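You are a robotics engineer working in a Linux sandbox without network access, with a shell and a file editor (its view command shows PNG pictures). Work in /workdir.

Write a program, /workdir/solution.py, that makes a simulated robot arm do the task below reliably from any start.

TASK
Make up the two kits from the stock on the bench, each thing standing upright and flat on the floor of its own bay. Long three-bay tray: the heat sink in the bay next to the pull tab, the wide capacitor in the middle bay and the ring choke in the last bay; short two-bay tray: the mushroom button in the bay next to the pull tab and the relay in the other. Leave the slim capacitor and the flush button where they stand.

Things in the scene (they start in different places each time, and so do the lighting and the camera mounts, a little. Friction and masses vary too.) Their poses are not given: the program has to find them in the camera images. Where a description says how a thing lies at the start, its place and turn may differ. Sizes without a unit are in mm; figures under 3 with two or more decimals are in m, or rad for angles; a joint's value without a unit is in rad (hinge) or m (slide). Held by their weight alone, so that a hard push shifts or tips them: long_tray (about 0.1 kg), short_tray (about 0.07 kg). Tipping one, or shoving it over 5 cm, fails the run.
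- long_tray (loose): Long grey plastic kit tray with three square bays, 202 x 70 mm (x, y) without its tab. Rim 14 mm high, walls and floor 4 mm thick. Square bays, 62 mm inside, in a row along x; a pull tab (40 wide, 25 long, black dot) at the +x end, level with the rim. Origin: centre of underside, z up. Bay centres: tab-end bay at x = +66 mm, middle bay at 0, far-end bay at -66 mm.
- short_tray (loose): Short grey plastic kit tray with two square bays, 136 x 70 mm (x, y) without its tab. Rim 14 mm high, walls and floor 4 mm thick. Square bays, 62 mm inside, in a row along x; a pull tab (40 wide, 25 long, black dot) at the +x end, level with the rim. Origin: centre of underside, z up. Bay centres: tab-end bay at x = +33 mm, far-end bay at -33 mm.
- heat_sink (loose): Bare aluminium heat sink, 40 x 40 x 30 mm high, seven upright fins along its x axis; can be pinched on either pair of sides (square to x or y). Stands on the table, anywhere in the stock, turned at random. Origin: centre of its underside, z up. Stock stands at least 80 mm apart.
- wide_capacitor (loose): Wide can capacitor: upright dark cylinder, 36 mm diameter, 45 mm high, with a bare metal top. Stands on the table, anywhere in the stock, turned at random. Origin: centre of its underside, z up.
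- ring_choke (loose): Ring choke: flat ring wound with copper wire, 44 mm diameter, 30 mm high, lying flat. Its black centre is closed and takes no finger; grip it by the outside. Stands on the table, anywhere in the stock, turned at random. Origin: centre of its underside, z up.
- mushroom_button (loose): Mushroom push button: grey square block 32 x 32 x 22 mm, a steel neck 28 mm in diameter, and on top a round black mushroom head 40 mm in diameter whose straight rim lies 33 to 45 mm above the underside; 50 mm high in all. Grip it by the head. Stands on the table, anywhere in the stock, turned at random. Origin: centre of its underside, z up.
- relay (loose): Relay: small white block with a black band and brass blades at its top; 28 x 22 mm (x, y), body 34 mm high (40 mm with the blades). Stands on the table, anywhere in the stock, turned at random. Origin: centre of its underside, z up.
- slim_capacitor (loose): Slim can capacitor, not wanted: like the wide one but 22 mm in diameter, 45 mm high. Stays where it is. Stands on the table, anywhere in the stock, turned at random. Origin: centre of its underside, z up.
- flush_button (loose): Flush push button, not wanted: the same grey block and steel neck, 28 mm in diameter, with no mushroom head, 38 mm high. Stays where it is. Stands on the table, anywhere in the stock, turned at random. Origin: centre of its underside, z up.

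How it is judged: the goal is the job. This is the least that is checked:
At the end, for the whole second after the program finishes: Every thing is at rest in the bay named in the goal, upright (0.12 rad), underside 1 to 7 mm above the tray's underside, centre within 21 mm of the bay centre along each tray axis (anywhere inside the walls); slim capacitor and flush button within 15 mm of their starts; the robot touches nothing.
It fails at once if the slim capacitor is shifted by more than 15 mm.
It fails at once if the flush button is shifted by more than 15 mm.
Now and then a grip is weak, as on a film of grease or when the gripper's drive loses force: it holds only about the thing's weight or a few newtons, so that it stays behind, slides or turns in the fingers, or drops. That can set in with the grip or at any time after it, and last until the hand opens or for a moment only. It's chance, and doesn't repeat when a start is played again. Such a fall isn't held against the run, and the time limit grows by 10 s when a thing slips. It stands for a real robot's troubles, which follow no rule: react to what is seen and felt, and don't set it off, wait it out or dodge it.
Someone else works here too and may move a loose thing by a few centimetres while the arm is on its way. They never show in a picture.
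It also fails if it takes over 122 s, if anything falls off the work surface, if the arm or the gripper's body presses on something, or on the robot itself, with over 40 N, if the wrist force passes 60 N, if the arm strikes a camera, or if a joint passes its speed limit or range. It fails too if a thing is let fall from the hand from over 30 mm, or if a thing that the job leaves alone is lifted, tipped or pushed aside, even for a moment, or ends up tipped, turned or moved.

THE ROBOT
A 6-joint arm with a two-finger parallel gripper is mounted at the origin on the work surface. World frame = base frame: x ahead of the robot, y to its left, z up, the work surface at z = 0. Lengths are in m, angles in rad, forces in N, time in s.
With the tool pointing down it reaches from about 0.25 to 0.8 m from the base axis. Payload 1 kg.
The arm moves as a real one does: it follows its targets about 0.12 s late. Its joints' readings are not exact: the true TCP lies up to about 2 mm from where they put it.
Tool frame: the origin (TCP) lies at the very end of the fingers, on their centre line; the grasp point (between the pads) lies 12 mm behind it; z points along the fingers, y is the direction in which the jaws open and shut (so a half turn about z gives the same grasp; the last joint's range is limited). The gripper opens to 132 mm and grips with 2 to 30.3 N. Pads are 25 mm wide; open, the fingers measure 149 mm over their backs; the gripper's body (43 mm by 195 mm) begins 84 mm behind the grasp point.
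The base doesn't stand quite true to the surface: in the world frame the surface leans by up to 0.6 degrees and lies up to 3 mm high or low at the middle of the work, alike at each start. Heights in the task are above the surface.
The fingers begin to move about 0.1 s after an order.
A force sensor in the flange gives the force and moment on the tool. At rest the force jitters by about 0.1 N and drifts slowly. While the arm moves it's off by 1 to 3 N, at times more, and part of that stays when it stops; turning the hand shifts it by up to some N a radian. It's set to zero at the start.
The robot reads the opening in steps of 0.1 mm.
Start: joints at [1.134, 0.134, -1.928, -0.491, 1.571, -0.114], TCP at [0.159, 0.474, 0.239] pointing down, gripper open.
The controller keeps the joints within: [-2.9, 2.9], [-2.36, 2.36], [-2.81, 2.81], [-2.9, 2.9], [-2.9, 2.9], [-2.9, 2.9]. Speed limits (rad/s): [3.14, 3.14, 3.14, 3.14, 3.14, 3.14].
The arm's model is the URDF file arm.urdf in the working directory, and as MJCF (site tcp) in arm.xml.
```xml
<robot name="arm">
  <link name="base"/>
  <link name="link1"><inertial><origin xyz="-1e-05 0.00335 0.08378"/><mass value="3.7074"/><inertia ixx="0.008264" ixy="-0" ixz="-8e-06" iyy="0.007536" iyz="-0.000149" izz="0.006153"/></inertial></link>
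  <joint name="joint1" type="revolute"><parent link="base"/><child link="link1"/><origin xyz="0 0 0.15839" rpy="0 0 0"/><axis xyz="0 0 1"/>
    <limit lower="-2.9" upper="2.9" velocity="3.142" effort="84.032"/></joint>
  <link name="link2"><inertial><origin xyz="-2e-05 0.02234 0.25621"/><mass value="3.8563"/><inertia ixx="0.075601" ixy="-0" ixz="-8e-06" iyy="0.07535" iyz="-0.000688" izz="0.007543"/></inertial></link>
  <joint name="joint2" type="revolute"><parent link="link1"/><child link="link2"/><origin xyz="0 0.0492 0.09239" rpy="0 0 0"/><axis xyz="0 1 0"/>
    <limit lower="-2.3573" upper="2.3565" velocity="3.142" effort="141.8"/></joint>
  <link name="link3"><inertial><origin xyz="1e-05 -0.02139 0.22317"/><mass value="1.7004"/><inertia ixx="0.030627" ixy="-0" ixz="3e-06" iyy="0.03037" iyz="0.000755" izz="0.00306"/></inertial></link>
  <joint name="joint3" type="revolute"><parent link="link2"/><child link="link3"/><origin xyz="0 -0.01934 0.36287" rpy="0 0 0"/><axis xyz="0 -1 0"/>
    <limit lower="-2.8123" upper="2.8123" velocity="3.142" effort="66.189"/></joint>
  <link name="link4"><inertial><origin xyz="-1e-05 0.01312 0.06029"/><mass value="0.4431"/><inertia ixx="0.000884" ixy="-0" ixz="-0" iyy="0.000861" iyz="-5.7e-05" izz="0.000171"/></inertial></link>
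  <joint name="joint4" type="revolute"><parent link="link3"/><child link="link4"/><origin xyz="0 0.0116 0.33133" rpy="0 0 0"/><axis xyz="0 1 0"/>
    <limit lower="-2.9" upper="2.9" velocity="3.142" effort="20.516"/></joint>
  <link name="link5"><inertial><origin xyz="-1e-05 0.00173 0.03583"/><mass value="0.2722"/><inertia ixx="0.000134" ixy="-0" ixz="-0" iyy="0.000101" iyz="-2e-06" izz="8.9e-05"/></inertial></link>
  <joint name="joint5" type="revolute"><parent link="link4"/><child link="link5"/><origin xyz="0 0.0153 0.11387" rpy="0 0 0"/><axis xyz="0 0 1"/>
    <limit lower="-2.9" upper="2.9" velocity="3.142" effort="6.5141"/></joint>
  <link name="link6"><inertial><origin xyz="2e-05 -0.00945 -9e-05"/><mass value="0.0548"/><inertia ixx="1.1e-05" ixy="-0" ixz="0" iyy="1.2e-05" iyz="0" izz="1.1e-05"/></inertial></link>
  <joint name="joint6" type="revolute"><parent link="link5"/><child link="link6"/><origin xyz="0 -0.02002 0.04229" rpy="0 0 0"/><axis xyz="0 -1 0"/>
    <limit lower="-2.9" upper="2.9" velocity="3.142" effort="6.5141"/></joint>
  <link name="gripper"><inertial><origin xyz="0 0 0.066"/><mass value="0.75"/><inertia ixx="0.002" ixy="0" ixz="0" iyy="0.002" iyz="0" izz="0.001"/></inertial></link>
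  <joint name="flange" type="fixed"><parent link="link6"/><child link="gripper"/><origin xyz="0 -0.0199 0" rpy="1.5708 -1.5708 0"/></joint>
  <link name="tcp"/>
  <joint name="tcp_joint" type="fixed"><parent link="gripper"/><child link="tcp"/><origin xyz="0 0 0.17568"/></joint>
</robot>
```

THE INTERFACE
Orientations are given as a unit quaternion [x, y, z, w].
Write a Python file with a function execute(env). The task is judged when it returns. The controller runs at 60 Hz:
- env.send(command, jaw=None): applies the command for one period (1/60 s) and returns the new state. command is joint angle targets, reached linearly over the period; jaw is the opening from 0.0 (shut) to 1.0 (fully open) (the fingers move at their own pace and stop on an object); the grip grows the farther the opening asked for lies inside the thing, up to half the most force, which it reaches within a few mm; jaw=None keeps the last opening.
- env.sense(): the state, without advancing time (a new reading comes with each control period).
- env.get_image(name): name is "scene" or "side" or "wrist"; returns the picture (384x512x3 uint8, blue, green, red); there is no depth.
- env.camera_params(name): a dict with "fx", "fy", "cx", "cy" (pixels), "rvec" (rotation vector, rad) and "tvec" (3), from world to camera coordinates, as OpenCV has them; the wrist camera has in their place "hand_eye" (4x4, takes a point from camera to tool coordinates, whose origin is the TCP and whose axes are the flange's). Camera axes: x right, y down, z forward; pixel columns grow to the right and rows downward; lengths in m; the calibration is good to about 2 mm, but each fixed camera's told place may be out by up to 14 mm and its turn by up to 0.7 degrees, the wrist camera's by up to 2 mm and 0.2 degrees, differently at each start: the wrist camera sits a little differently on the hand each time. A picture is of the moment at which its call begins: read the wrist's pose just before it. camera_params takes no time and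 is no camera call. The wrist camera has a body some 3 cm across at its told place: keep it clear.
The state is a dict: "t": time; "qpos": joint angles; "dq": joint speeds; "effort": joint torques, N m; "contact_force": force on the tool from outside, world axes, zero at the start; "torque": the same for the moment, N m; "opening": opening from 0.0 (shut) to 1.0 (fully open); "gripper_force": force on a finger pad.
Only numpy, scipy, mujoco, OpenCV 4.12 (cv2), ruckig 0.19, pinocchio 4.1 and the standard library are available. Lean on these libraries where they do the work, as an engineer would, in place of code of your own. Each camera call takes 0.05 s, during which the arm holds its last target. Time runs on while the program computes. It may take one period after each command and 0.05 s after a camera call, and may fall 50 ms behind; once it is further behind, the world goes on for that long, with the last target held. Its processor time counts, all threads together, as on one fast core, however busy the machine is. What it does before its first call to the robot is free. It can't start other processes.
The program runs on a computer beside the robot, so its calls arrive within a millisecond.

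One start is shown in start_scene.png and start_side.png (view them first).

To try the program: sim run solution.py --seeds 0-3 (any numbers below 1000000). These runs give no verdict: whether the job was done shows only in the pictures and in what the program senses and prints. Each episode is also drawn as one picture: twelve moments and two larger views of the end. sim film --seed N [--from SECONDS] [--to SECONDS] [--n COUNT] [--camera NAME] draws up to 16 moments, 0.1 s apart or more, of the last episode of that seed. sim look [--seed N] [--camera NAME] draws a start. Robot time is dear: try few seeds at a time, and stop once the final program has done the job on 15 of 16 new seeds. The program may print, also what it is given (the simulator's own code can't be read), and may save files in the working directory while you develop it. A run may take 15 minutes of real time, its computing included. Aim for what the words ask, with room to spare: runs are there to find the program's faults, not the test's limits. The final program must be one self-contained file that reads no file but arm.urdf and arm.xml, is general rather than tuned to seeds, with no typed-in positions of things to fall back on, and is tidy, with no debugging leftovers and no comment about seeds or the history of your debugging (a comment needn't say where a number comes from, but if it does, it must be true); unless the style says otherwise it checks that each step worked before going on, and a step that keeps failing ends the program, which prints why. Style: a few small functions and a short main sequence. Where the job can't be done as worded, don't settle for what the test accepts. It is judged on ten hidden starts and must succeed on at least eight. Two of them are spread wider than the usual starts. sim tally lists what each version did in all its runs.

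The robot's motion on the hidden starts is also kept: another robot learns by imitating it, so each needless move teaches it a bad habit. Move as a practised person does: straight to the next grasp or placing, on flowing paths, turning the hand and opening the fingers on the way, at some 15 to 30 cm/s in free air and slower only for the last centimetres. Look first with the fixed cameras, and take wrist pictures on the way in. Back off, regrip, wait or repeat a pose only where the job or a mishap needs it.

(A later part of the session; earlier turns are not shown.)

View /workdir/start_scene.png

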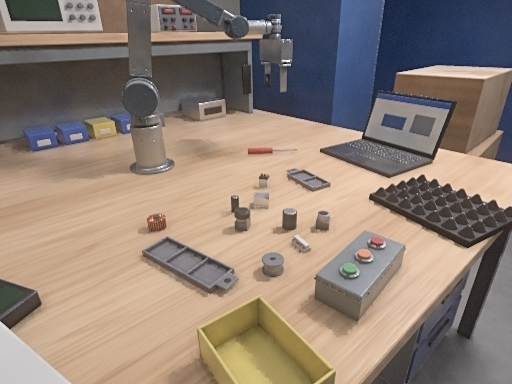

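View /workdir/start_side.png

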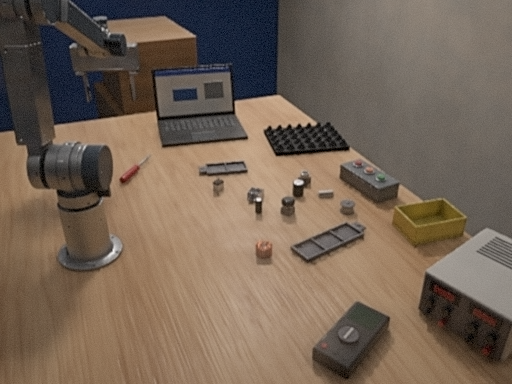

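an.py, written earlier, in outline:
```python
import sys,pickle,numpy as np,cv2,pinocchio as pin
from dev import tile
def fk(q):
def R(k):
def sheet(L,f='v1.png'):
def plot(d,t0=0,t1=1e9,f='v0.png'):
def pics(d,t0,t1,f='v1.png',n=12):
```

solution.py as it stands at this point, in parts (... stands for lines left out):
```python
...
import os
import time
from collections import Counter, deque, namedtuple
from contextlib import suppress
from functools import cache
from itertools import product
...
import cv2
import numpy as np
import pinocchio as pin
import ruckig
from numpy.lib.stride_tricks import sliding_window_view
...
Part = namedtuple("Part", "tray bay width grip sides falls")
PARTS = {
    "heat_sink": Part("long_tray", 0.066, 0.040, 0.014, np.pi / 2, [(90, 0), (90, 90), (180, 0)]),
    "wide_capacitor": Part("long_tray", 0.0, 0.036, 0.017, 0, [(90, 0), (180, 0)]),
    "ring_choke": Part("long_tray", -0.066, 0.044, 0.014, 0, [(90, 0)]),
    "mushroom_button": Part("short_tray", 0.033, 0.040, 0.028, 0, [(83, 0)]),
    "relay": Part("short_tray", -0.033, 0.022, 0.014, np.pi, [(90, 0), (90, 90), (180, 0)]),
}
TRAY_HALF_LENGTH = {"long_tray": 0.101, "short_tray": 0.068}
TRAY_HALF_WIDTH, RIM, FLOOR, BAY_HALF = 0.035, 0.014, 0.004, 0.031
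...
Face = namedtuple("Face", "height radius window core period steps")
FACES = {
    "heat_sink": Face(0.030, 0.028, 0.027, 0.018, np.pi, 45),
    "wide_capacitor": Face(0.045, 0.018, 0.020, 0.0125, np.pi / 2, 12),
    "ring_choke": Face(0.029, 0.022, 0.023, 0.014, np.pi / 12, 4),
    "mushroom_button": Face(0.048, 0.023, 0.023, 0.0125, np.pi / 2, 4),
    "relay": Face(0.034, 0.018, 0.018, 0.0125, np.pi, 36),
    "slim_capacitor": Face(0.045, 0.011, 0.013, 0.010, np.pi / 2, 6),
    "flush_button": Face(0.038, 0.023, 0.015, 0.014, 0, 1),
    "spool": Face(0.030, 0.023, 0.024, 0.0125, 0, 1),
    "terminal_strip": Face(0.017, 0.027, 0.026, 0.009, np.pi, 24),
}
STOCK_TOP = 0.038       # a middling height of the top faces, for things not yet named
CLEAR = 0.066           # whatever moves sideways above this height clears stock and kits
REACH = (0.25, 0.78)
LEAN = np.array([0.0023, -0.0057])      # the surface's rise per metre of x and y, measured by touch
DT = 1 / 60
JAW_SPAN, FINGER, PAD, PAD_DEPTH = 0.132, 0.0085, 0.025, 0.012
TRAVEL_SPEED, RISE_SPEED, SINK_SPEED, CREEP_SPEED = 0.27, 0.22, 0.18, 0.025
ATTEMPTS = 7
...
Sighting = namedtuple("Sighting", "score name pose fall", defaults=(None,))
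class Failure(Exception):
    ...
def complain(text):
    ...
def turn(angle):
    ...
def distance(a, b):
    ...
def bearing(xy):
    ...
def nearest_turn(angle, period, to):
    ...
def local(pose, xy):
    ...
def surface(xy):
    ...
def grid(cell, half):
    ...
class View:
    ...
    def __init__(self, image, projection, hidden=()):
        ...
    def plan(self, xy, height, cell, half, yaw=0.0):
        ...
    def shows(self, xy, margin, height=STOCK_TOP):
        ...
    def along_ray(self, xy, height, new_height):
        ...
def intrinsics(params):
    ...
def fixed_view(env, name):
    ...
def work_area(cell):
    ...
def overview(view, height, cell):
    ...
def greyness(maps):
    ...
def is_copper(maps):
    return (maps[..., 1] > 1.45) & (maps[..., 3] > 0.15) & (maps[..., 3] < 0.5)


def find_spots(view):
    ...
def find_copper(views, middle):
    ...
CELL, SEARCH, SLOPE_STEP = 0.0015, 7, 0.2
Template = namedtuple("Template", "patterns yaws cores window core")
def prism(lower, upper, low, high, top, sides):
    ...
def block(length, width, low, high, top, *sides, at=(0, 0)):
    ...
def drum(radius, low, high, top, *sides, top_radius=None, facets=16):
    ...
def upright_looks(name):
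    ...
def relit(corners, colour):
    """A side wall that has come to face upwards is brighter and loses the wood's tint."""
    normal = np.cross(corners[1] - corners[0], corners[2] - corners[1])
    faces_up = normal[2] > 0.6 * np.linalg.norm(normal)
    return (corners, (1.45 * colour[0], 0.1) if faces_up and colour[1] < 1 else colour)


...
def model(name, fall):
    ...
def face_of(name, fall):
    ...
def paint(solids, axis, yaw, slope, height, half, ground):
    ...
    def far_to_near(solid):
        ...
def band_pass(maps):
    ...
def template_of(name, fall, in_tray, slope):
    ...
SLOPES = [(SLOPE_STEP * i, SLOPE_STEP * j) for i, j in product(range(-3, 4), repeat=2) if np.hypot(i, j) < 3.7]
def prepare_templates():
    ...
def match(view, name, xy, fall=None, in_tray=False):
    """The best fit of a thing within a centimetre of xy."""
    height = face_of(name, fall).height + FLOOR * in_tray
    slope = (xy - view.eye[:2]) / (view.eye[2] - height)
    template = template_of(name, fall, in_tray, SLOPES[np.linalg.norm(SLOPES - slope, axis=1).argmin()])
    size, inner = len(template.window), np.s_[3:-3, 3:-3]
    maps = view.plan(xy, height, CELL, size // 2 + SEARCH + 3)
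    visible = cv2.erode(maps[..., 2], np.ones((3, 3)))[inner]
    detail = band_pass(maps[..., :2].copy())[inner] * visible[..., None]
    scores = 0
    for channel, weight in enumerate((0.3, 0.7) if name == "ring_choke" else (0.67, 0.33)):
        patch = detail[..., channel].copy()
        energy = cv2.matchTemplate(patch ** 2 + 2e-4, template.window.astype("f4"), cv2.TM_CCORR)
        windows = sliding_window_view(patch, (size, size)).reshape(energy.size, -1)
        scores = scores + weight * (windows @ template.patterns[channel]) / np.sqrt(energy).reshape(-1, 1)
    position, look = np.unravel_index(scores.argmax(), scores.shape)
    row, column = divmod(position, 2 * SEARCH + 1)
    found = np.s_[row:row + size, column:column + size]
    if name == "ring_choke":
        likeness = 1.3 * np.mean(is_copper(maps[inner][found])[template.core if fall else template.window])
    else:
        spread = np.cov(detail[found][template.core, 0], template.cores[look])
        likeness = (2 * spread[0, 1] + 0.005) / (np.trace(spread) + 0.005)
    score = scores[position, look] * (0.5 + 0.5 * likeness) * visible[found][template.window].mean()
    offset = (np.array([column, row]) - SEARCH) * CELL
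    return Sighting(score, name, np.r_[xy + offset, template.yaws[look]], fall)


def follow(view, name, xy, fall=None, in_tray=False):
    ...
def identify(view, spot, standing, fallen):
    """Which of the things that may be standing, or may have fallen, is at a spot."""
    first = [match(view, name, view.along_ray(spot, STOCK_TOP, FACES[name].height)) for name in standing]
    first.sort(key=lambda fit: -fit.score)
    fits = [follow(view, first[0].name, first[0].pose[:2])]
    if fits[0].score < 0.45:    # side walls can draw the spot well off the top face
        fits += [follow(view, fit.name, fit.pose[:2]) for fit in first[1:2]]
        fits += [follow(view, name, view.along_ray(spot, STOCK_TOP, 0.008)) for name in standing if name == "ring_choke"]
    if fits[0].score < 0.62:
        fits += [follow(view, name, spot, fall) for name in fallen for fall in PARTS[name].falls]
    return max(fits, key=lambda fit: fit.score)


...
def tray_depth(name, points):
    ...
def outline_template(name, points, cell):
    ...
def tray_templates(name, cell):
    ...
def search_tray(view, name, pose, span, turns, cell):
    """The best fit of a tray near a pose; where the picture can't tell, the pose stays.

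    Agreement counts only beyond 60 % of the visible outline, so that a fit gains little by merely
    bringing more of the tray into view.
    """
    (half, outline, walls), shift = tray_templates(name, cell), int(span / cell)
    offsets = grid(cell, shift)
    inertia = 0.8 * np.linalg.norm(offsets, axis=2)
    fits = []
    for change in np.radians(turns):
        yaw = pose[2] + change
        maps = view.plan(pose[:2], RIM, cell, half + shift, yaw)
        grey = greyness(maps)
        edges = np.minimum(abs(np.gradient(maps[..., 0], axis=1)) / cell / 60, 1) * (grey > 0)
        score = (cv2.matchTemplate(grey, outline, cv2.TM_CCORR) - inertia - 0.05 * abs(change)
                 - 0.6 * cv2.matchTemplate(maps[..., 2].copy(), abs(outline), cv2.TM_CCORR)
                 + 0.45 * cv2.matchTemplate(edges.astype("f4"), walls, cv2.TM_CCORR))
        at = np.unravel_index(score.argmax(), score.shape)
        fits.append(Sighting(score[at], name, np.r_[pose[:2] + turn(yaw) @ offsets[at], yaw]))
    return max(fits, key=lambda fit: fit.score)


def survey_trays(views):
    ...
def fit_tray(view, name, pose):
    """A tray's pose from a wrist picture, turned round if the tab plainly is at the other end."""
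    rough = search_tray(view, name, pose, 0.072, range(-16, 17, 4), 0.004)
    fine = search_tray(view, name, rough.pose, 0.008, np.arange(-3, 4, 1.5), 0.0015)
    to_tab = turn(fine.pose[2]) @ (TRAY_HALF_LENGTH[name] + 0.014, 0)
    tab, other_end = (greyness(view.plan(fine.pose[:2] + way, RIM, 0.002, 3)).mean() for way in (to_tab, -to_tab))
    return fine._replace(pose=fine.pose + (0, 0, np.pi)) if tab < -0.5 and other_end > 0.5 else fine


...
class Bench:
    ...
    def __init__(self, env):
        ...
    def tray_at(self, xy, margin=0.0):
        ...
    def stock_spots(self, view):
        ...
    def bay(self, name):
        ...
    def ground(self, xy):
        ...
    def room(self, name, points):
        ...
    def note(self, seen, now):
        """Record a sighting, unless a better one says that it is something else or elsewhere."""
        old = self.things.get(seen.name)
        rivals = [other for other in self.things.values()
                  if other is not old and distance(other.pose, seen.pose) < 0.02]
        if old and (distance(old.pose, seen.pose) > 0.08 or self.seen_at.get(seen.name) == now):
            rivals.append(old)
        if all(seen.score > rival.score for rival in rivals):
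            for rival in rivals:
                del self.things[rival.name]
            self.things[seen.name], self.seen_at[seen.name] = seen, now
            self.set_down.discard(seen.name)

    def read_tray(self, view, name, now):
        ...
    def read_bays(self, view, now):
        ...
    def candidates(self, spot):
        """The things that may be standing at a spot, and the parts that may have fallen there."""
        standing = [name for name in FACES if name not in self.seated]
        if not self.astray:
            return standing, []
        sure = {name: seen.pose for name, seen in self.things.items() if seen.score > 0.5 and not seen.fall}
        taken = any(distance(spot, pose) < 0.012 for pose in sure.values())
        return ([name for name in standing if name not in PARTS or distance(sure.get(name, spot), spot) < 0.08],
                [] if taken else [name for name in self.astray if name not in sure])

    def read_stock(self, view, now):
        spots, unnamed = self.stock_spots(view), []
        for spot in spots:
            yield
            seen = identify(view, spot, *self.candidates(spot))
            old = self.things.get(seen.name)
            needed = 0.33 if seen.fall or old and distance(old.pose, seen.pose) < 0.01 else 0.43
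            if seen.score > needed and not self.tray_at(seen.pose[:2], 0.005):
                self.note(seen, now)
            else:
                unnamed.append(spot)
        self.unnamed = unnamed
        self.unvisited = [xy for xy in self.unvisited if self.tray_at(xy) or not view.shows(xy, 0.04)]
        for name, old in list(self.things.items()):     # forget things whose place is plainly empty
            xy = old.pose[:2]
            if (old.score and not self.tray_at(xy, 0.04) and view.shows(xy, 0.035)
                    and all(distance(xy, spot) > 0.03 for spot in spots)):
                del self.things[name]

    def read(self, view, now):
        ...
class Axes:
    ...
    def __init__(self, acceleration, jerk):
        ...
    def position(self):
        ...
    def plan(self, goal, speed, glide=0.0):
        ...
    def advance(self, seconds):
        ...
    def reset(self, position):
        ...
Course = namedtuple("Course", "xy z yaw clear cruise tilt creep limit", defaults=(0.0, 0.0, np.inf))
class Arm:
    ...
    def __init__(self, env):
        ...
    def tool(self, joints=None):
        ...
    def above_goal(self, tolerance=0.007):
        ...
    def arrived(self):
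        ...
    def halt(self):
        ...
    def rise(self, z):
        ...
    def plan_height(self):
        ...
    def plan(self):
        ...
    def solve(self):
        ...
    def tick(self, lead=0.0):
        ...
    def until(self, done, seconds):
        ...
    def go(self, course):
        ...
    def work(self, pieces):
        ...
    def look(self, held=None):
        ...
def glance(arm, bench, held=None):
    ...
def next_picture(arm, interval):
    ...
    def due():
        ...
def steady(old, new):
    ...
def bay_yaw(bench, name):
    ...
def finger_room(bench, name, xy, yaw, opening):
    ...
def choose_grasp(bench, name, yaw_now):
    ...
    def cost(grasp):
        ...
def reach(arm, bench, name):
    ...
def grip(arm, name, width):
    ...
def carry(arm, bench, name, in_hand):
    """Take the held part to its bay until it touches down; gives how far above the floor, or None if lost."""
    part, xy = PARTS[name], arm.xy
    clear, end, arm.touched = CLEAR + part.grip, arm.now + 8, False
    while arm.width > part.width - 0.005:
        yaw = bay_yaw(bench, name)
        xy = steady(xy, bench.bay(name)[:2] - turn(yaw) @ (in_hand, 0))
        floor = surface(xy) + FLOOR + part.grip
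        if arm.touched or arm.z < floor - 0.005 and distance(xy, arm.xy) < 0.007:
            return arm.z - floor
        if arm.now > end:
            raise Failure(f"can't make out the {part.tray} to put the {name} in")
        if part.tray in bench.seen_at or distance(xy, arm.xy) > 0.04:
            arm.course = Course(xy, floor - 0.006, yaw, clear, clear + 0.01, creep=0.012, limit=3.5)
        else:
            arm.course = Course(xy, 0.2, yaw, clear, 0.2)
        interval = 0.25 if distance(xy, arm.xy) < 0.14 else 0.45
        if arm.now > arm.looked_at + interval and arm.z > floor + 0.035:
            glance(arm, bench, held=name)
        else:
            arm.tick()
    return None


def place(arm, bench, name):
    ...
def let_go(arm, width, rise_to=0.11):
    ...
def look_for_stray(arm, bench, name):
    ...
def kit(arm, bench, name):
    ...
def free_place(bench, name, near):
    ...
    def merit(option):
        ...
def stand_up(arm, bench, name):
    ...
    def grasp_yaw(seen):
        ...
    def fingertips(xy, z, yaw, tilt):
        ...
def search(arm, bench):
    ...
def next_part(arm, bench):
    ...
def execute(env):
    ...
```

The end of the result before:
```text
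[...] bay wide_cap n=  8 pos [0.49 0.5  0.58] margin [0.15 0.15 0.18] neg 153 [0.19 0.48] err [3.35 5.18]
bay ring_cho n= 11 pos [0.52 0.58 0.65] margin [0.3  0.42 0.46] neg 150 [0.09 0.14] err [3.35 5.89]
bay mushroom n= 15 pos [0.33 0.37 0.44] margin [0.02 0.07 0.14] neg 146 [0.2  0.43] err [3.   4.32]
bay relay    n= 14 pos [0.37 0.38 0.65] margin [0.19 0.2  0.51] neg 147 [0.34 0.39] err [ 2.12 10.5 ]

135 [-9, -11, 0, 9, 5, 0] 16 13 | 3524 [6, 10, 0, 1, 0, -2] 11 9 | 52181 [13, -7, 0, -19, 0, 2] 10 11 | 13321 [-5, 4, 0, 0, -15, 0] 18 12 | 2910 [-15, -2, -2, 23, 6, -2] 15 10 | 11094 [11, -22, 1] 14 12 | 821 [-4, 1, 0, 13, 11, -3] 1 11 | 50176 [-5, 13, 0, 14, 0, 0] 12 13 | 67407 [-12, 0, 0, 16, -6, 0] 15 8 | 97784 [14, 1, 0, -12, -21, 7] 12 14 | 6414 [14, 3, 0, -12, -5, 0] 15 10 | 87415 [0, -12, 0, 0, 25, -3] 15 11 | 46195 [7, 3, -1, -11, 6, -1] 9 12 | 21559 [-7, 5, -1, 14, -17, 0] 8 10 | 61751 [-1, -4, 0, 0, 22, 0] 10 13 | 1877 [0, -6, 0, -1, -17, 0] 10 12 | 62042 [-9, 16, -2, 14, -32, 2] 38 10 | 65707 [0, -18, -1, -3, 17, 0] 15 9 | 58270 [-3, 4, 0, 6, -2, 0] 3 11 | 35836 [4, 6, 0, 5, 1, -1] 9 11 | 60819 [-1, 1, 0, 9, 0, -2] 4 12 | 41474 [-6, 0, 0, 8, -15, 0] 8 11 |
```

```bash
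cd /workdir; python3 - <<'E'
s=open('solution.py').read()
def rep(a,b):
    global s
    assert a in s,a
    s=s.replace(a,b)
rep("(maps[..., 3] > 0.15)","(maps[..., 3] > 0.13)")
rep("tray_templates(name, cell), int(span / cell)","tray_templates(name, cell), np.round(np.divide(span, cell)).astype(int)")
rep("pose, 0.072, range(-16, 17, 4), 0.004)","pose, (0.04, 0.072), range(-16, 17, 4), 0.004)    # short of a whole bay")
open('solution.py','w').write(s)
E
rm data/r_{135,13321,67407,87415}.pkl; sim run dbg.py --seeds 30-37 | grep -v drawn
```

```text
seed 30: ran (37.23 s, 1.61 s of it while the program computed)
  peaks (forces smoothed over 0.04 s; joint_speed as a share of its limit): {'wrist_N': 10.54, 'joint_speed': 0.66}
  printed:
    4.88 DROP [ 0.484 -0.204] 0.09
    5.05 the ring_choke slipped out of the fingers
    29.38 DROP [0.692 0.094] 0.09
    29.54 the wide_capacitor slipped out of the fingers
    35.49 both kits are made up
    log 45728 ring:None ring:-0.2 mush:0.8 rela:0.3 heat:-0.1 wide:None wide:0.1
seed 31: ran (48.6 s, 1.32 s of it while the program computed)
  peaks (forces smoothed over 0.04 s; joint_speed as a share of its limit): {'wrist_N': 9.47, 'joint_speed': 0.54}; upsets: ['heat_sink was moved 18 mm at 2.5 s']
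  printed:
    8.92 the wide_capacitor slipped out of the fingers
    15.78 DROP [ 0.515 -0.023] 0.103
    15.95 the mushroom_button slipped out of the fingers
    30.08 DROP [0.587 0.151] 0.09
    30.23 the relay slipped out of the fingers
    31.33 STANDUP relay (90, 90) [0.63 0.25 3.67] 0.77
    46.77 both kits are made up
    WEAK at 8.72 force 2.0
    log 38968 ring:1.4 wide:None wide:0.6 mush:None mush:1.3 heat:2.4 rela:None rela:1.6
seed 32: ran (47.46 s, 1.64 s of it while the program computed)
  peaks (forces smoothed over 0.04 s; joint_speed as a share of its limit): {'wrist_N': 10.91, 'joint_speed': 0.5}
  printed:
    18.52 DROP [ 0.617 -0.135] 0.104
    18.68 the mushroom_button slipped out of the fingers
    20.50 STANDUP mushroom_button (83, 0) [ 0.58 -0.03  2.36] 0.47
    23.27 STANDUP mushroom_button (83, 0) [ 0.57 -0.03  2.36] 0.38
    34.67 the mushroom_button slipped out of the fingers
    42.43 DROP [ 0.485 -0.052] 0.093
    42.67 the wide_capacitor slipped out of the fingers
    43.64 STANDUP wide_capacitor (90, 0) [0.48 0.02 1.7 ] 0.38
    45.65 stopped: the fallen wide_capacitor lies too close to something else to be gripped
    WEAK at 34.45 force 1.7
    log 29381 ring:-0.3 heat:-0.4 rela:1.6 mush:None mush:None mush:0.9 wide:None
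seed 33: ran (55.93 s, 3.74 s of it while the program computed)
  peaks (forces smoothed over 0.04 s; joint_speed as a share of its limit): {'wrist_N': 16.96, 'joint_speed': 0.65}; upsets: ['heat_sink was moved 18 mm at 12.6 s']
  printed:
    19.31 DROP [ 0.509 -0.183] 0.093
    19.48 the wide_capacitor slipped out of the fingers
    24.97 the heat_sink slipped out of the fingers
    29.18 STANDUP wide_capacitor (90, 0) [ 0.47 -0.15  1.96] 0.36
    37.22 STANDUP wide_capacitor (90, 0) [ 0.47 -0.15  1.96] 0.34
    44.27 STANDUP wide_capacitor (90, 0) [ 0.47 -0.15  1.96] 0.35
    46.65 STANDUP wide_capacitor (90, 0) [ 0.47 -0.15  1.96] 0.37
    48.92 STANDUP wide_capacitor (90, 0) [ 0.47 -0.15  1.96] 0.37
    51.31 STANDUP wide_capacitor (90, 0) [ 0.47 -0.15  1.96] 0.37
    53.76 stopped: the wide_capacitor could not be put in its bay in 7 tries
    WEAK at 24.85 force 3.3
    log 31518 ring:1.0 mush:0.4 rela:-0.4 wide:None heat:None heat:-0.2
seed 34: ran (65.34 s, 4.34 s of it while the program computed)
  peaks (forces smoothed over 0.04 s; joint_speed as a share of its limit): {'wrist_N': 12.05, 'joint_speed': 0.59}
  printed:
    17.17 DROP [0.653 0.095] 0.088
    17.33 the relay slipped out of the fingers
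    18.43 STANDUP relay (90, 0) [0.63 0.04 4.45] 0.4
    37.96 DROP [ 0.602 -0.126] 0.093
    38.17 the wide_capacitor slipped out of the fingers
    63.03 stopped: can't find the wide_capacitor
    WEAK at 12.12 force 8.8
    log 29761 ring:1.6 heat:0.9 mush:-5.1 rela:None rela:2.2 wide:None
seed 35: ran (38.83 s, 2.21 s of it while the program computed)
  peaks (forces smoothed over 0.04 s; joint_speed as a share of its limit): {'wrist_N': 11.5, 'joint_speed': 0.58}; upsets: ['heat_sink was moved 22 mm at 2.3 s']
  printed:
    19.62 DROP [0.571 0.096] 0.09
    19.83 the relay slipped out of the fingers
    22.92 STANDUP relay (180, 0) [0.52 0.1  0.65] 0.64
    24.38 STANDUP relay (90, 0) [0.51 0.1  3.93] 0.72
    26.94 STANDUP relay (180, 0) [0.51 0.1  0.65] 0.63
    29.46 STANDUP relay (90, 0) [0.51 0.1  3.93] 0.71
    31.94 STANDUP relay (180, 0) [0.51 0.1  0.65] 0.62
    34.62 STANDUP relay (90, 0) [0.51 0.1  3.93] 0.71
    37.14 stopped: the relay could not be put in its bay in 7 tries
    log 58033 ring:1.4 mush:1.8 wide:2.2 rela:None
seed 36: ran (51.33 s, 6.76 s of it while the program computed)
  peaks (forces smoothed over 0.04 s; joint_speed as a share of its limit): {'wrist_N': 37.82, 'joint_speed': 0.47}
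  printed:
    4.63 DROP [ 0.566 -0.038] 0.09
    4.80 the ring_choke slipped out of the fingers
    16.55 DROP [ 0.69  -0.172] 0.077
    16.72 the heat_sink slipped out of the fingers
    49.14 stopped: can't find the heat_sink
    log 72273 ring:None ring:0.4 wide:1.6 heat:None mush:1.0 rela:0.3
seed 37: ran (75.33 s, 7.86 s of it while the program computed)
  peaks (forces smoothed over 0.04 s; joint_speed as a share of its limit): {'wrist_N': 13.23, 'joint_speed': 0.54}
  printed:
    8.88 DROP [0.613 0.021] 0.09
    9.04 the relay slipped out of the fingers
    12.96 DROP [0.553 0.114] 0.093
    13.18 the wide_capacitor slipped out of the fingers
    30.20 STANDUP relay (180, 0) [0.57 0.03 2.36] 0.49
    39.58 STANDUP relay (180, 0) [ 0.57 -0.    1.57] 0.7
    56.12 STANDUP wide_capacitor (90, 0) [0.52 0.19 4.84] 0.42
    59.13 STANDUP wide_capacitor (90, 0) [0.52 0.19 1.7 ] 0.42
    73.27 both kits are made up
    log 60850 ring:1.0 rela:None wide:None mush:0.8 heat:2.8 rela:2.5 wide:2.1
8 run
```

```bash
cd /workdir; python3 - <<'E' 
from an import *
sheet([(29381,(43.5,45.5)),(31518,(20.3,44.2,46.5,48.8)),(29761,(39,39.8,40.8)),(58033,(20.7,22.8,24.3,26.8)),(72273,(17.5,18.3,19.4))])
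d=R(72273);print([(round(s['t'],2),s['contact_force'].round(0).tolist(),fk(s['qpos']).round(3).tolist()) for c,j,s in d['log'] if np.linalg.norm(s['contact_force'])>22][::2])
d=R(29761);print([(round(s['t'],2),s['contact_force'][2].round(1),fk(c)[2].round(4),fk(s['qpos'])[2].round(4),round(s['gripper_force'],1)) for c,j,s in d['log'] if 13<s['t']<14.6][::4])
E
for a in "31518 44 49" "29761 38 41" "72273 16.7 20"; do python3 - $a <<'E' | cut -c1-230
from an import *
ev(R(sys.argv[1]),float(sys.argv[2]),float(sys.argv[3]))
E
done
```

View /workdir/v1.png

```text
[(16.87, [-9.0, 6.0, 23.0], [0.701, -0.177, 0.046, -0.009]), (16.9, [-8.0, 6.0, 29.0], [0.704, -0.178, 0.046, -0.01]), (16.93, [-7.0, 7.0, 32.0], [0.707, -0.179, 0.046, -0.011]), (16.97, [-7.0, 8.0, 36.0], [0.708, -0.18, 0.046, -0.011]), (17.0, [-8.0, 7.0, 37.0], [0.71, -0.18, 0.046, -0.012]), (17.03, [-7.0, 9.0, 38.0], [0.71, -0.18, 0.046, -0.012]), (17.07, [-7.0, 9.0, 35.0], [0.71, -0.18, 0.046, -0.012]), (17.1, [-6.0, 9.0, 35.0], [0.71, -0.18, 0.046, -0.012]), (17.13, [-3.0, 8.0, 28.0], [0.71, -0.18, 0.046, -0.011])]
[(13.02, np.float64(-0.2), np.float64(0.104), np.float64(0.1047), 8.8), (13.13, np.float64(-0.9), np.float64(0.104), np.float64(0.1047), 8.8), (13.2, np.float64(-0.8), np.float64(0.104), np.float64(0.1047), 8.8), (13.27, np.float64(-0.4), np.float64(0.104), np.float64(0.1048), 8.8), (13.33, np.float64(0.0), np.float64(0.104), np.float64(0.1048), 8.8), (13.45, np.float64(-0.3), np.float64(0.1001), np.float64(0.1045), 8.8), (13.52, np.float64(0.4), np.float64(0.0929), np.float64(0.1033), 8.8), (13.58, np.float64(0.6), np.float64(0.0825), np.float64(0.1003), 8.8), (13.65, np.float64(0.6), np.float64(0.0706), np.float64(0.0944), 8.8), (13.72, np.float64(-0.4), np.float64(0.0586), np.float64(0.0842), 8.8), (13.78, np.float64(-0.9), np.float64(0.0477), np.float64(0.072), 8.8), (13.85, np.float64(-0.6), np.float64(0.0399), np.float64(0.0599), 8.8), (13.92, np.float64(-1.0), np.float64(0.0358), np.float64(0.0496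), 8.8), (13.98, np.float64(-1.9), np.float64(0.0338), np.float64(0.0424), 8.8), (14.05, np.float64(-1.4), np.float64(0.0321), np.float64(0.0382), 8.8), (14.12, np.float64(-0.4), np.float64(0.0304), np.float64(0.0357), 8.8), (14.18, np.float64(-0.2), np.float64(0.0288), np.float64(0.0338), 8.8), (14.25, np.float64(1.0), np.float64(0.0271), np.float64(0.0318), 8.8), (14.32, np.float64(1.1), np.float64(0.0254), np.float64(0.03), 8.8), (14.38, np.float64(14.2), np.float64(0.0296), np.float64(0.0295), 15.1), (14.45, np.float64(-1.8), np.float64(0.0296), np.float64(0.0289), 0.0), (14.52, np.float64(0.1), np.float64(0.0302), np.float64(0.0286), 0.0), (14.58, np.float64(0.2), np.float64(0.0335), np.float64(0.0283), 0.0)]

44.10 long_:0.11(432,-251,5) 
44.17 B-wide_:0.14(418,-241,0) B-wide_:0.19(424,-245,278)[90, 0] B-wide_:0.08(433,-242,8)[180, 0] 
44.26 flush:0.75(467,-106,0) wide_:0.35(470,-152,113)[90, 0] 
44.27 slim_:0.79(433,-31,60) ['search', [], None] ['STANDUP', 'wide_capacitor', [90, 0], array([ 0.47, -0.15,  1.96]), np.float64(0.35)] 
45.42 long_:0.16(429,-250,5) 
45.49 flush:0.74(463,-104,0) slim_:0.35(469,-159,30) ['stand_up', ['wide_capacitor'], [np.float64(0.35404748301884675), 'wide_capacitor', array([ 0.4695    , -0.152     ,  1.96349541]), [90, 0]]] 
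45.81 long_:0.17(427,-250,5) 
45.88 flush:0.77(463,-104,0) termi:0.34(469,-158,105) ['search', [], None] 
46.19 long_:0.23(429,-250,5) 
46.26 B-wide_:0.15(424,-242,45) B-wide_:0.17(418,-248,98)[90, 0] B-wide_:0.05(421,-248,8)[180, 0] 
46.41 flush:0.81(464,-104,0) slim_:0.37(471,-162,30) ['search', [], None] 
46.57 long_:0.25(429,-251,5) 
46.63 B-wide_:0.15(426,-247,45) B-wide_:0.19(420,-251,98)[90, 0] B-wide_:0.05(425,-251,8)[180, 0] 
46.65 flush:0.75(466,-105,0) wide_:0.37(470,-152,113)[90, 0] ['search', [], None] ['STANDUP', 'wide_capacitor', [90, 0], array([ 0.47, -0.15,  1.96]), np.float64(0.37)] 
48.11 long_:0.17(429,-249,5) 
48.17 flush:0.72(463,-103,0) 
48.19 slim_:0.36(469,-159,30) ['stand_up', ['wide_capacitor'], [np.float64(0.36553330930711025), 'wide_capacitor', array([ 0.47      , -0.152     ,  1.96349541]), [90, 0]]] 
48.48 long_:0.18(427,-250,5) 
48.54 flush:0.79(463,-104,0) slim_:0.35(469,-159,30) ['search', [], None] 
48.84 long_:0.19(427,-250,5) 
48.91 B-wide_:0.12(424,-241,83) B-wide_:0.10(424,-246,90)[90, 0] B-wide_:0.09(447,-243,0)[180, 0] 
48.92 flush:0.84(464,-104,0) wide_:0.37(467,-152,113)[90, 0] ['search', [], None] ['STANDUP', 'wide_capacitor', [90, 0], array([ 0.47, -0.15,  1.96]), np.float64(0.37)] 

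38.17 ['carry', ['wide_capacitor', np.float64(-0.001763274754235228)], None] ['touch', 'wide_capacitor', False, None] ['the wide_capacitor slipped out of the fingers'] 
39.02 long_:0.26(476,-160,9) 
39.09 B-wide_:0.17(474,-168,8) B-wide_:0.22(486,-169,188)[90, 0] B-wide_:0.14(488,-169,8)[180, 0] 
39.19 termi:0.13(488,-75,173) 
39.83 long_:0.24(476,-162,10) 
39.89 B-wide_:0.18(472,-169,8) B-wide_:0.21(484,-171,188)[90, 0] B-wide_:0.14(485,-171,8)[180, 0] 
40.61 long_:0.23(476,-162,10) 
40.67 B-wide_:0.18(466,-171,8) B-wide_:0.21(472,-169,278)[90, 0] B-wide_:0.09(481,-174,8)[180, 0] 
40.77 termi:0.41(486,-76,0) 
40.83 flush:0.22(538,93,0) ['look_for_stray', ['wide_capacitor'], None] 
40.98 long_:0.22(476,-162,10) 

16.72 ['carry', ['heat_sink', np.float64(0.0011964871662157803)], None] ['touch', 'heat_sink', False, None] ['the heat_sink slipped out of the fingers'] 
17.57 long_:0.21(645,-195,-7) 
17.63 B-heat_:0.24(707,-216,116) B-heat_:0.41(709,-210,113)[90, 0] B-heat_:0.14(707,-212,113)[90, 90] B-heat_:0.11(718,-203,83)[180, 0] 
17.82 slim_:0.48(669,-97,15) 
18.69 long_:0.24(645,-197,-7) 
18.76 B-heat_:0.30(707,-215,116) B-heat_:0.38(707,-209,293)[90, 0] B-heat_:0.13(707,-210,293)[90, 90] B-heat_:0.10(716,-204,83)[180, 0] 
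18.77 slim_:0.64(668,-96,0) relay:0.19(564,8,25) 
19.48 long_:0.24(645,-197,-7) 
19.54 B-heat_:0.31(709,-216,116) B-heat_:0.40(709,-210,113)[90, 0] B-heat_:0.15(707,-212,293)[90, 90] B-heat_:0.11(716,-200,83)[180, 0] 
19.67 spool:0.68(536,31,0) 
19.68 relay:0.31(501,70,0) 
19.70 slim_:0.67(669,-96,15) ['look_for_stray', ['heat_sink'], None] 
19.97 long_:0.23(645,-197,-7)
```

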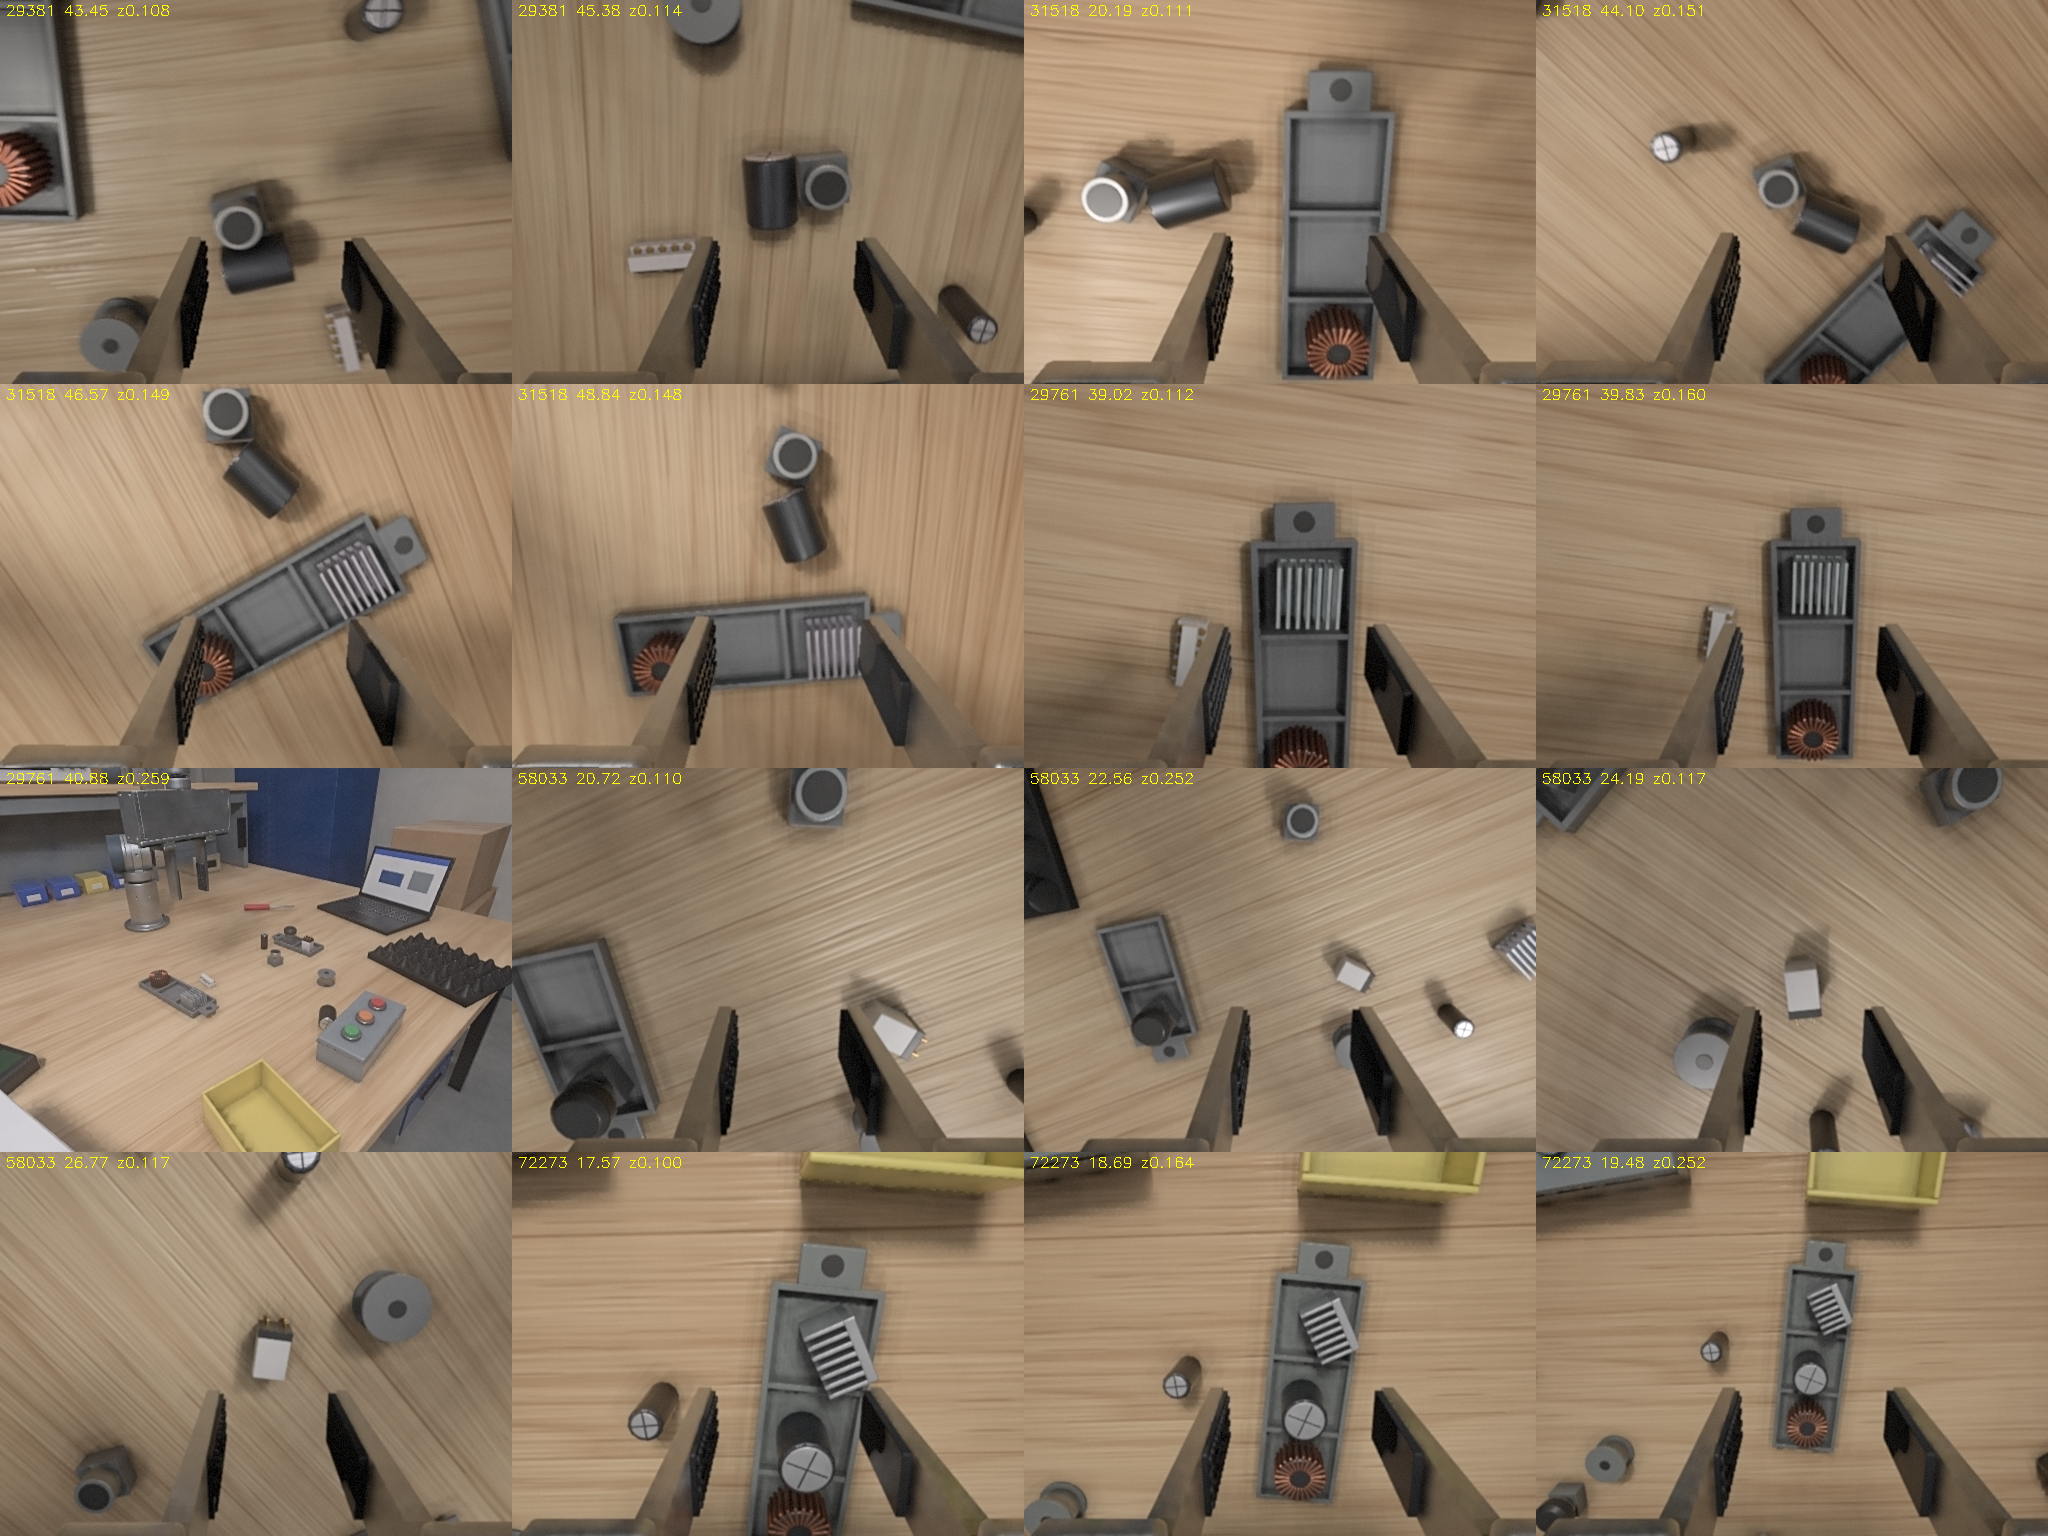

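```bash
cd /workdir; python3 - <<'E'
s=open('solution.py').read()
def rep(a,b):
    global s
    assert a in s,a
    s=s.replace(a,b)
rep('''    faces_up = normal[2] > 0.6 * np.linalg.norm(normal)
    return (corners, (1.45 * colour[0], 0.1) if faces_up and colour[1] < 1 else colour)
''','''    up = max(normal[2] / np.linalg.norm(normal), 0)
    shade, tint = colour
    return corners, (shade * (1 + 0.5 * up ** 2), tint * (1 - up) if tint < 1 else tint)
''')
rep("score = scores[position, look] * (0.5 + 0.5 * likeness) *","share = 0.15 if fall else 0.5       # the gloss on a fallen part's side is not modelled\n    score = scores[position, look] * (1 - share + share * likeness) *")
rep('''    fits = [follow(view, first[0].name, first[0].pose[:2])]
    if fits[0].score < 0.45:    # side walls can draw the spot well off the top face
        fits += [follow(view, fit.name, fit.pose[:2]) for fit in first[1:2]]
        fits += [follow(view, name, view.along_ray(spot, STOCK_TOP, 0.008)) for name in standing if name == "ring_choke"]
    if fits[0].score < 0.62:
''','''    fits = [follow(view, first[0].name, first[0].pose[:2])]
    if fits[0].score < 0.45:    # side walls can draw the spot well off the top face
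        fits += [follow(view, fit.name, fit.pose[:2]) for fit in first[1:2]]
        if "ring_choke" in standing:
            fits.append(follow(view, "ring_choke", view.along_ray(spot, STOCK_TOP, 0.008)))
    if fits[0].score < 0.62:
''')
rep('''        return ([name for name in standing if name not in PARTS or distance(sure.get(name, spot), spot) < 0.08],''','''        return ([name for name in standing if name in self.astray or distance(sure.get(name, spot), spot) < 0.08],''')
rep('''        old = self.things.get(seen.name)
        rivals =''','''        old = self.things.get(seen.name)
        if old and old.fall and old.score > seen.score and distance(old.pose, seen.pose) < 0.02:
            if seen.fall != old.fall or np.cos(seen.pose[2] - old.pose[2]) < 0.8:
                seen = old      # a fallen part shows from one side how it lies, from another it doesn't
        rivals =''')
rep('''            arm.tick()
    return None
''','''            arm.tick()
    if arm.z < arm.tool().translation[2] - 0.003:
        arm.halt()      # don't come down on the part
    return None
''')
rep("arm.z < floor - 0.005 and","arm.z < floor - 0.007 and");rep("floor - 0.006, yaw, clear, clear + 0.01, creep=0.012","floor - 0.008, yaw, clear, clear + 0.01, creep=0.014")
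open('solution.py','w').write(s)
E
python3 - <<'E'
from an import *
import solution as s,time
for k,n,ts in[(2910,'mushroom_button',(17.06,)),(46195,'mushroom_button',(28.2,30.7,38.6)),(2910,'wide_capacitor',(19.79,24.89)),(97784,'ring_choke',(5.42,5.92)),(97784,'relay',(17.71,29.02)),(29381,'wide_capacitor',(43.5,45.4)),(31518,'wide_capacitor',(20.2,44.1,45.42,46.57,48.11)),(58033,'relay',(22.56,24.2,26.77)),(61751,'relay',(18.6,21.2))]:
    d=R(k)
    for t in ts:
        p=min(d['pics'],key=lambda p:abs(p[1]['t']-t));v=s.View(*p[2:5]);t0=time.time()
        print(n[:5],t,[(r.name[:5],round(float(r.score),2),r.fall,(r.pose*[1000,1000,57.3]).astype(int).tolist()) for r in[s.identify(v,x,s.FACES,[n]) for x in s.find_spots(v)] if r.score>.25 and (r.fall or r.score<.5)])
for k,n,t,xy in[(72273,'heat_sink',17.57,(.709,-.205)),(72273,'heat_sink',19.48,(.709,-.205))]+[(29761,n,t,(.476,-.162)) for n in s.PARTS for t in(39.02,39.83)]:
    p=min(R(k)['pics'],key=lambda p:abs(p[1]['t']-t));v=s.View(*p[2:5]);print(k,n,[round(float(s.follow(v,n,np.array(xy),f,True).score),2) for f in[None]+s.PARTS[n].falls])
E
```

```text
mushr 17.06 [('mushr', 0.25, None, [537, 219, 0]), ('mushr', 0.48, (83, 0), [734, -5, 322]), ('flush', 0.42, None, [580, 109, 0])]
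mushr 28.2 [('flush', 0.26, None, [493, 347, 0]), ('relay', 0.31, None, [449, 381, 90]), ('mushr', 0.53, (83, 0), [500, 162, 195])]
mushr 30.7 [('mushr', 0.41, (83, 0), [499, 158, 195]), ('relay', 0.29, None, [450, 323, 0])]
mushr 38.6 [('spool', 0.48, None, [666, -118, 0]), ('mushr', 0.55, (83, 0), [499, 160, 202]), ('relay', 0.39, None, [576, -126, 140])]
wide_ 19.79 [('wide_', 0.37, (90, 0), [580, -336, 15]), ('wide_', 0.76, (180, 0), [542, -106, 67])]
wide_ 24.89 [('wide_', 0.54, (180, 0), [545, -105, 7])]
ring_ 5.42 [('relay', 0.27, None, [479, 320, 90]), ('ring_', 0.26, None, [392, 229, 0])]
ring_ 5.92 [('ring_', 0.29, (90, 0), [388, 228, 262])]
relay 17.71 [('relay', 0.71, (90, 90), [571, 63, 345])]
relay 29.02 [('slim_', 0.29, None, [663, 148, 30]), ('relay', 0.59, (90, 90), [572, 63, 345])]
wide_ 43.5 [('wide_', 0.45, (90, 0), [483, 17, 97]), ('relay', 0.27, None, [579, 130, 175]), ('spool', 0.29, None, [434, 125, 0]), ('slim_', 0.35, None, [627, -61, 75]), ('termi', 0.29, None, [408, -41, 7])]
wide_ 45.4 [('wide_', 0.42, (90, 0), [480, 19, 97]), ('slim_', 0.3, None, [443, 116, 30]), ('termi', 0.35, None, [601, 134, 172]), ('termi', 0.27, None, [410, -38, 7])]
wide_ 20.2 [('wide_', 0.34, (90, 0), [486, -239, 97]), ('termi', 0.35, None, [368, -238, 7]), ('wide_', 0.42, (90, 0), [471, -154, 112])]
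wide_ 44.1 [('spool', 0.33, None, [541, -233, 0]), ('wide_', 0.44, (90, 0), [471, -152, 112])]
wide_ 45.42 [('slim_', 0.29, None, [354, -223, 60]), ('wide_', 0.43, (90, 0), [470, -150, 292])]
wide_ 46.57 [('relay', 0.31, None, [452, -230, 95]), ('wide_', 0.5, (90, 0), [470, -152, 112])]
wide_ 48.11 [('relay', 0.27, None, [353, -222, 0]), ('relay', 0.35, None, [385, -220, 5]), ('wide_', 0.42, (90, 0), [468, -150, 112])]
relay 22.56 [('relay', 0.34, (90, 0), [631, 264, 262]), ('termi', 0.28, None, [453, -67, 22]), ('relay', 0.67, (90, 0), [509, 95, 217])]
relay 24.2 [('slim_', 0.26, None, [450, 136, 30]), ('relay', 0.77, (90, 0), [510, 97, 225]), ('flush', 0.41, None, [671, 96, 0])]
relay 26.77 [('relay', 0.67, (180, 0), [511, 99, 37])]
relay 18.6 [('relay', 0.48, (90, 90), [526, 324, 82]), ('relay', 0.36, (180, 0), [434, 326, 60]), ('relay', 0.64, (180, 0), [517, 374, 157])]
relay 21.2 [('relay', 0.37, (90, 0), [485, 334, 82]), ('relay', 0.38, (180, 0), [433, 323, 60]), ('relay', 0.37, (180, 0), [405, 332, 67]), ('relay', 0.71, (180, 0), [508, 378, 157]), ('termi', 0.35, None, [480, 545, 172])]
72273 heat_sink [0.26, 0.43, 0.21, 0.14]
72273 heat_sink [0.31, 0.43, 0.27, 0.13]
29761 heat_sink [0.15, 0.2, 0.28, 0.34]
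29761 heat_sink [0.1, 0.19, 0.37, 0.34]
29761 wide_capacitor [0.17, 0.23, 0.18]
29761 wide_capacitor [0.18, 0.25, 0.18]
29761 ring_choke [-0.0, 0.26]
29761 ring_choke [0.0, 0.25]
29761 mushroom_button [0.08, 0.17]
29761 mushroom_button [0.14, 0.17]
29761 relay [0.32, 0.35, 0.37, 0.43]
29761 relay [0.3, 0.36, 0.37, 0.42]
```

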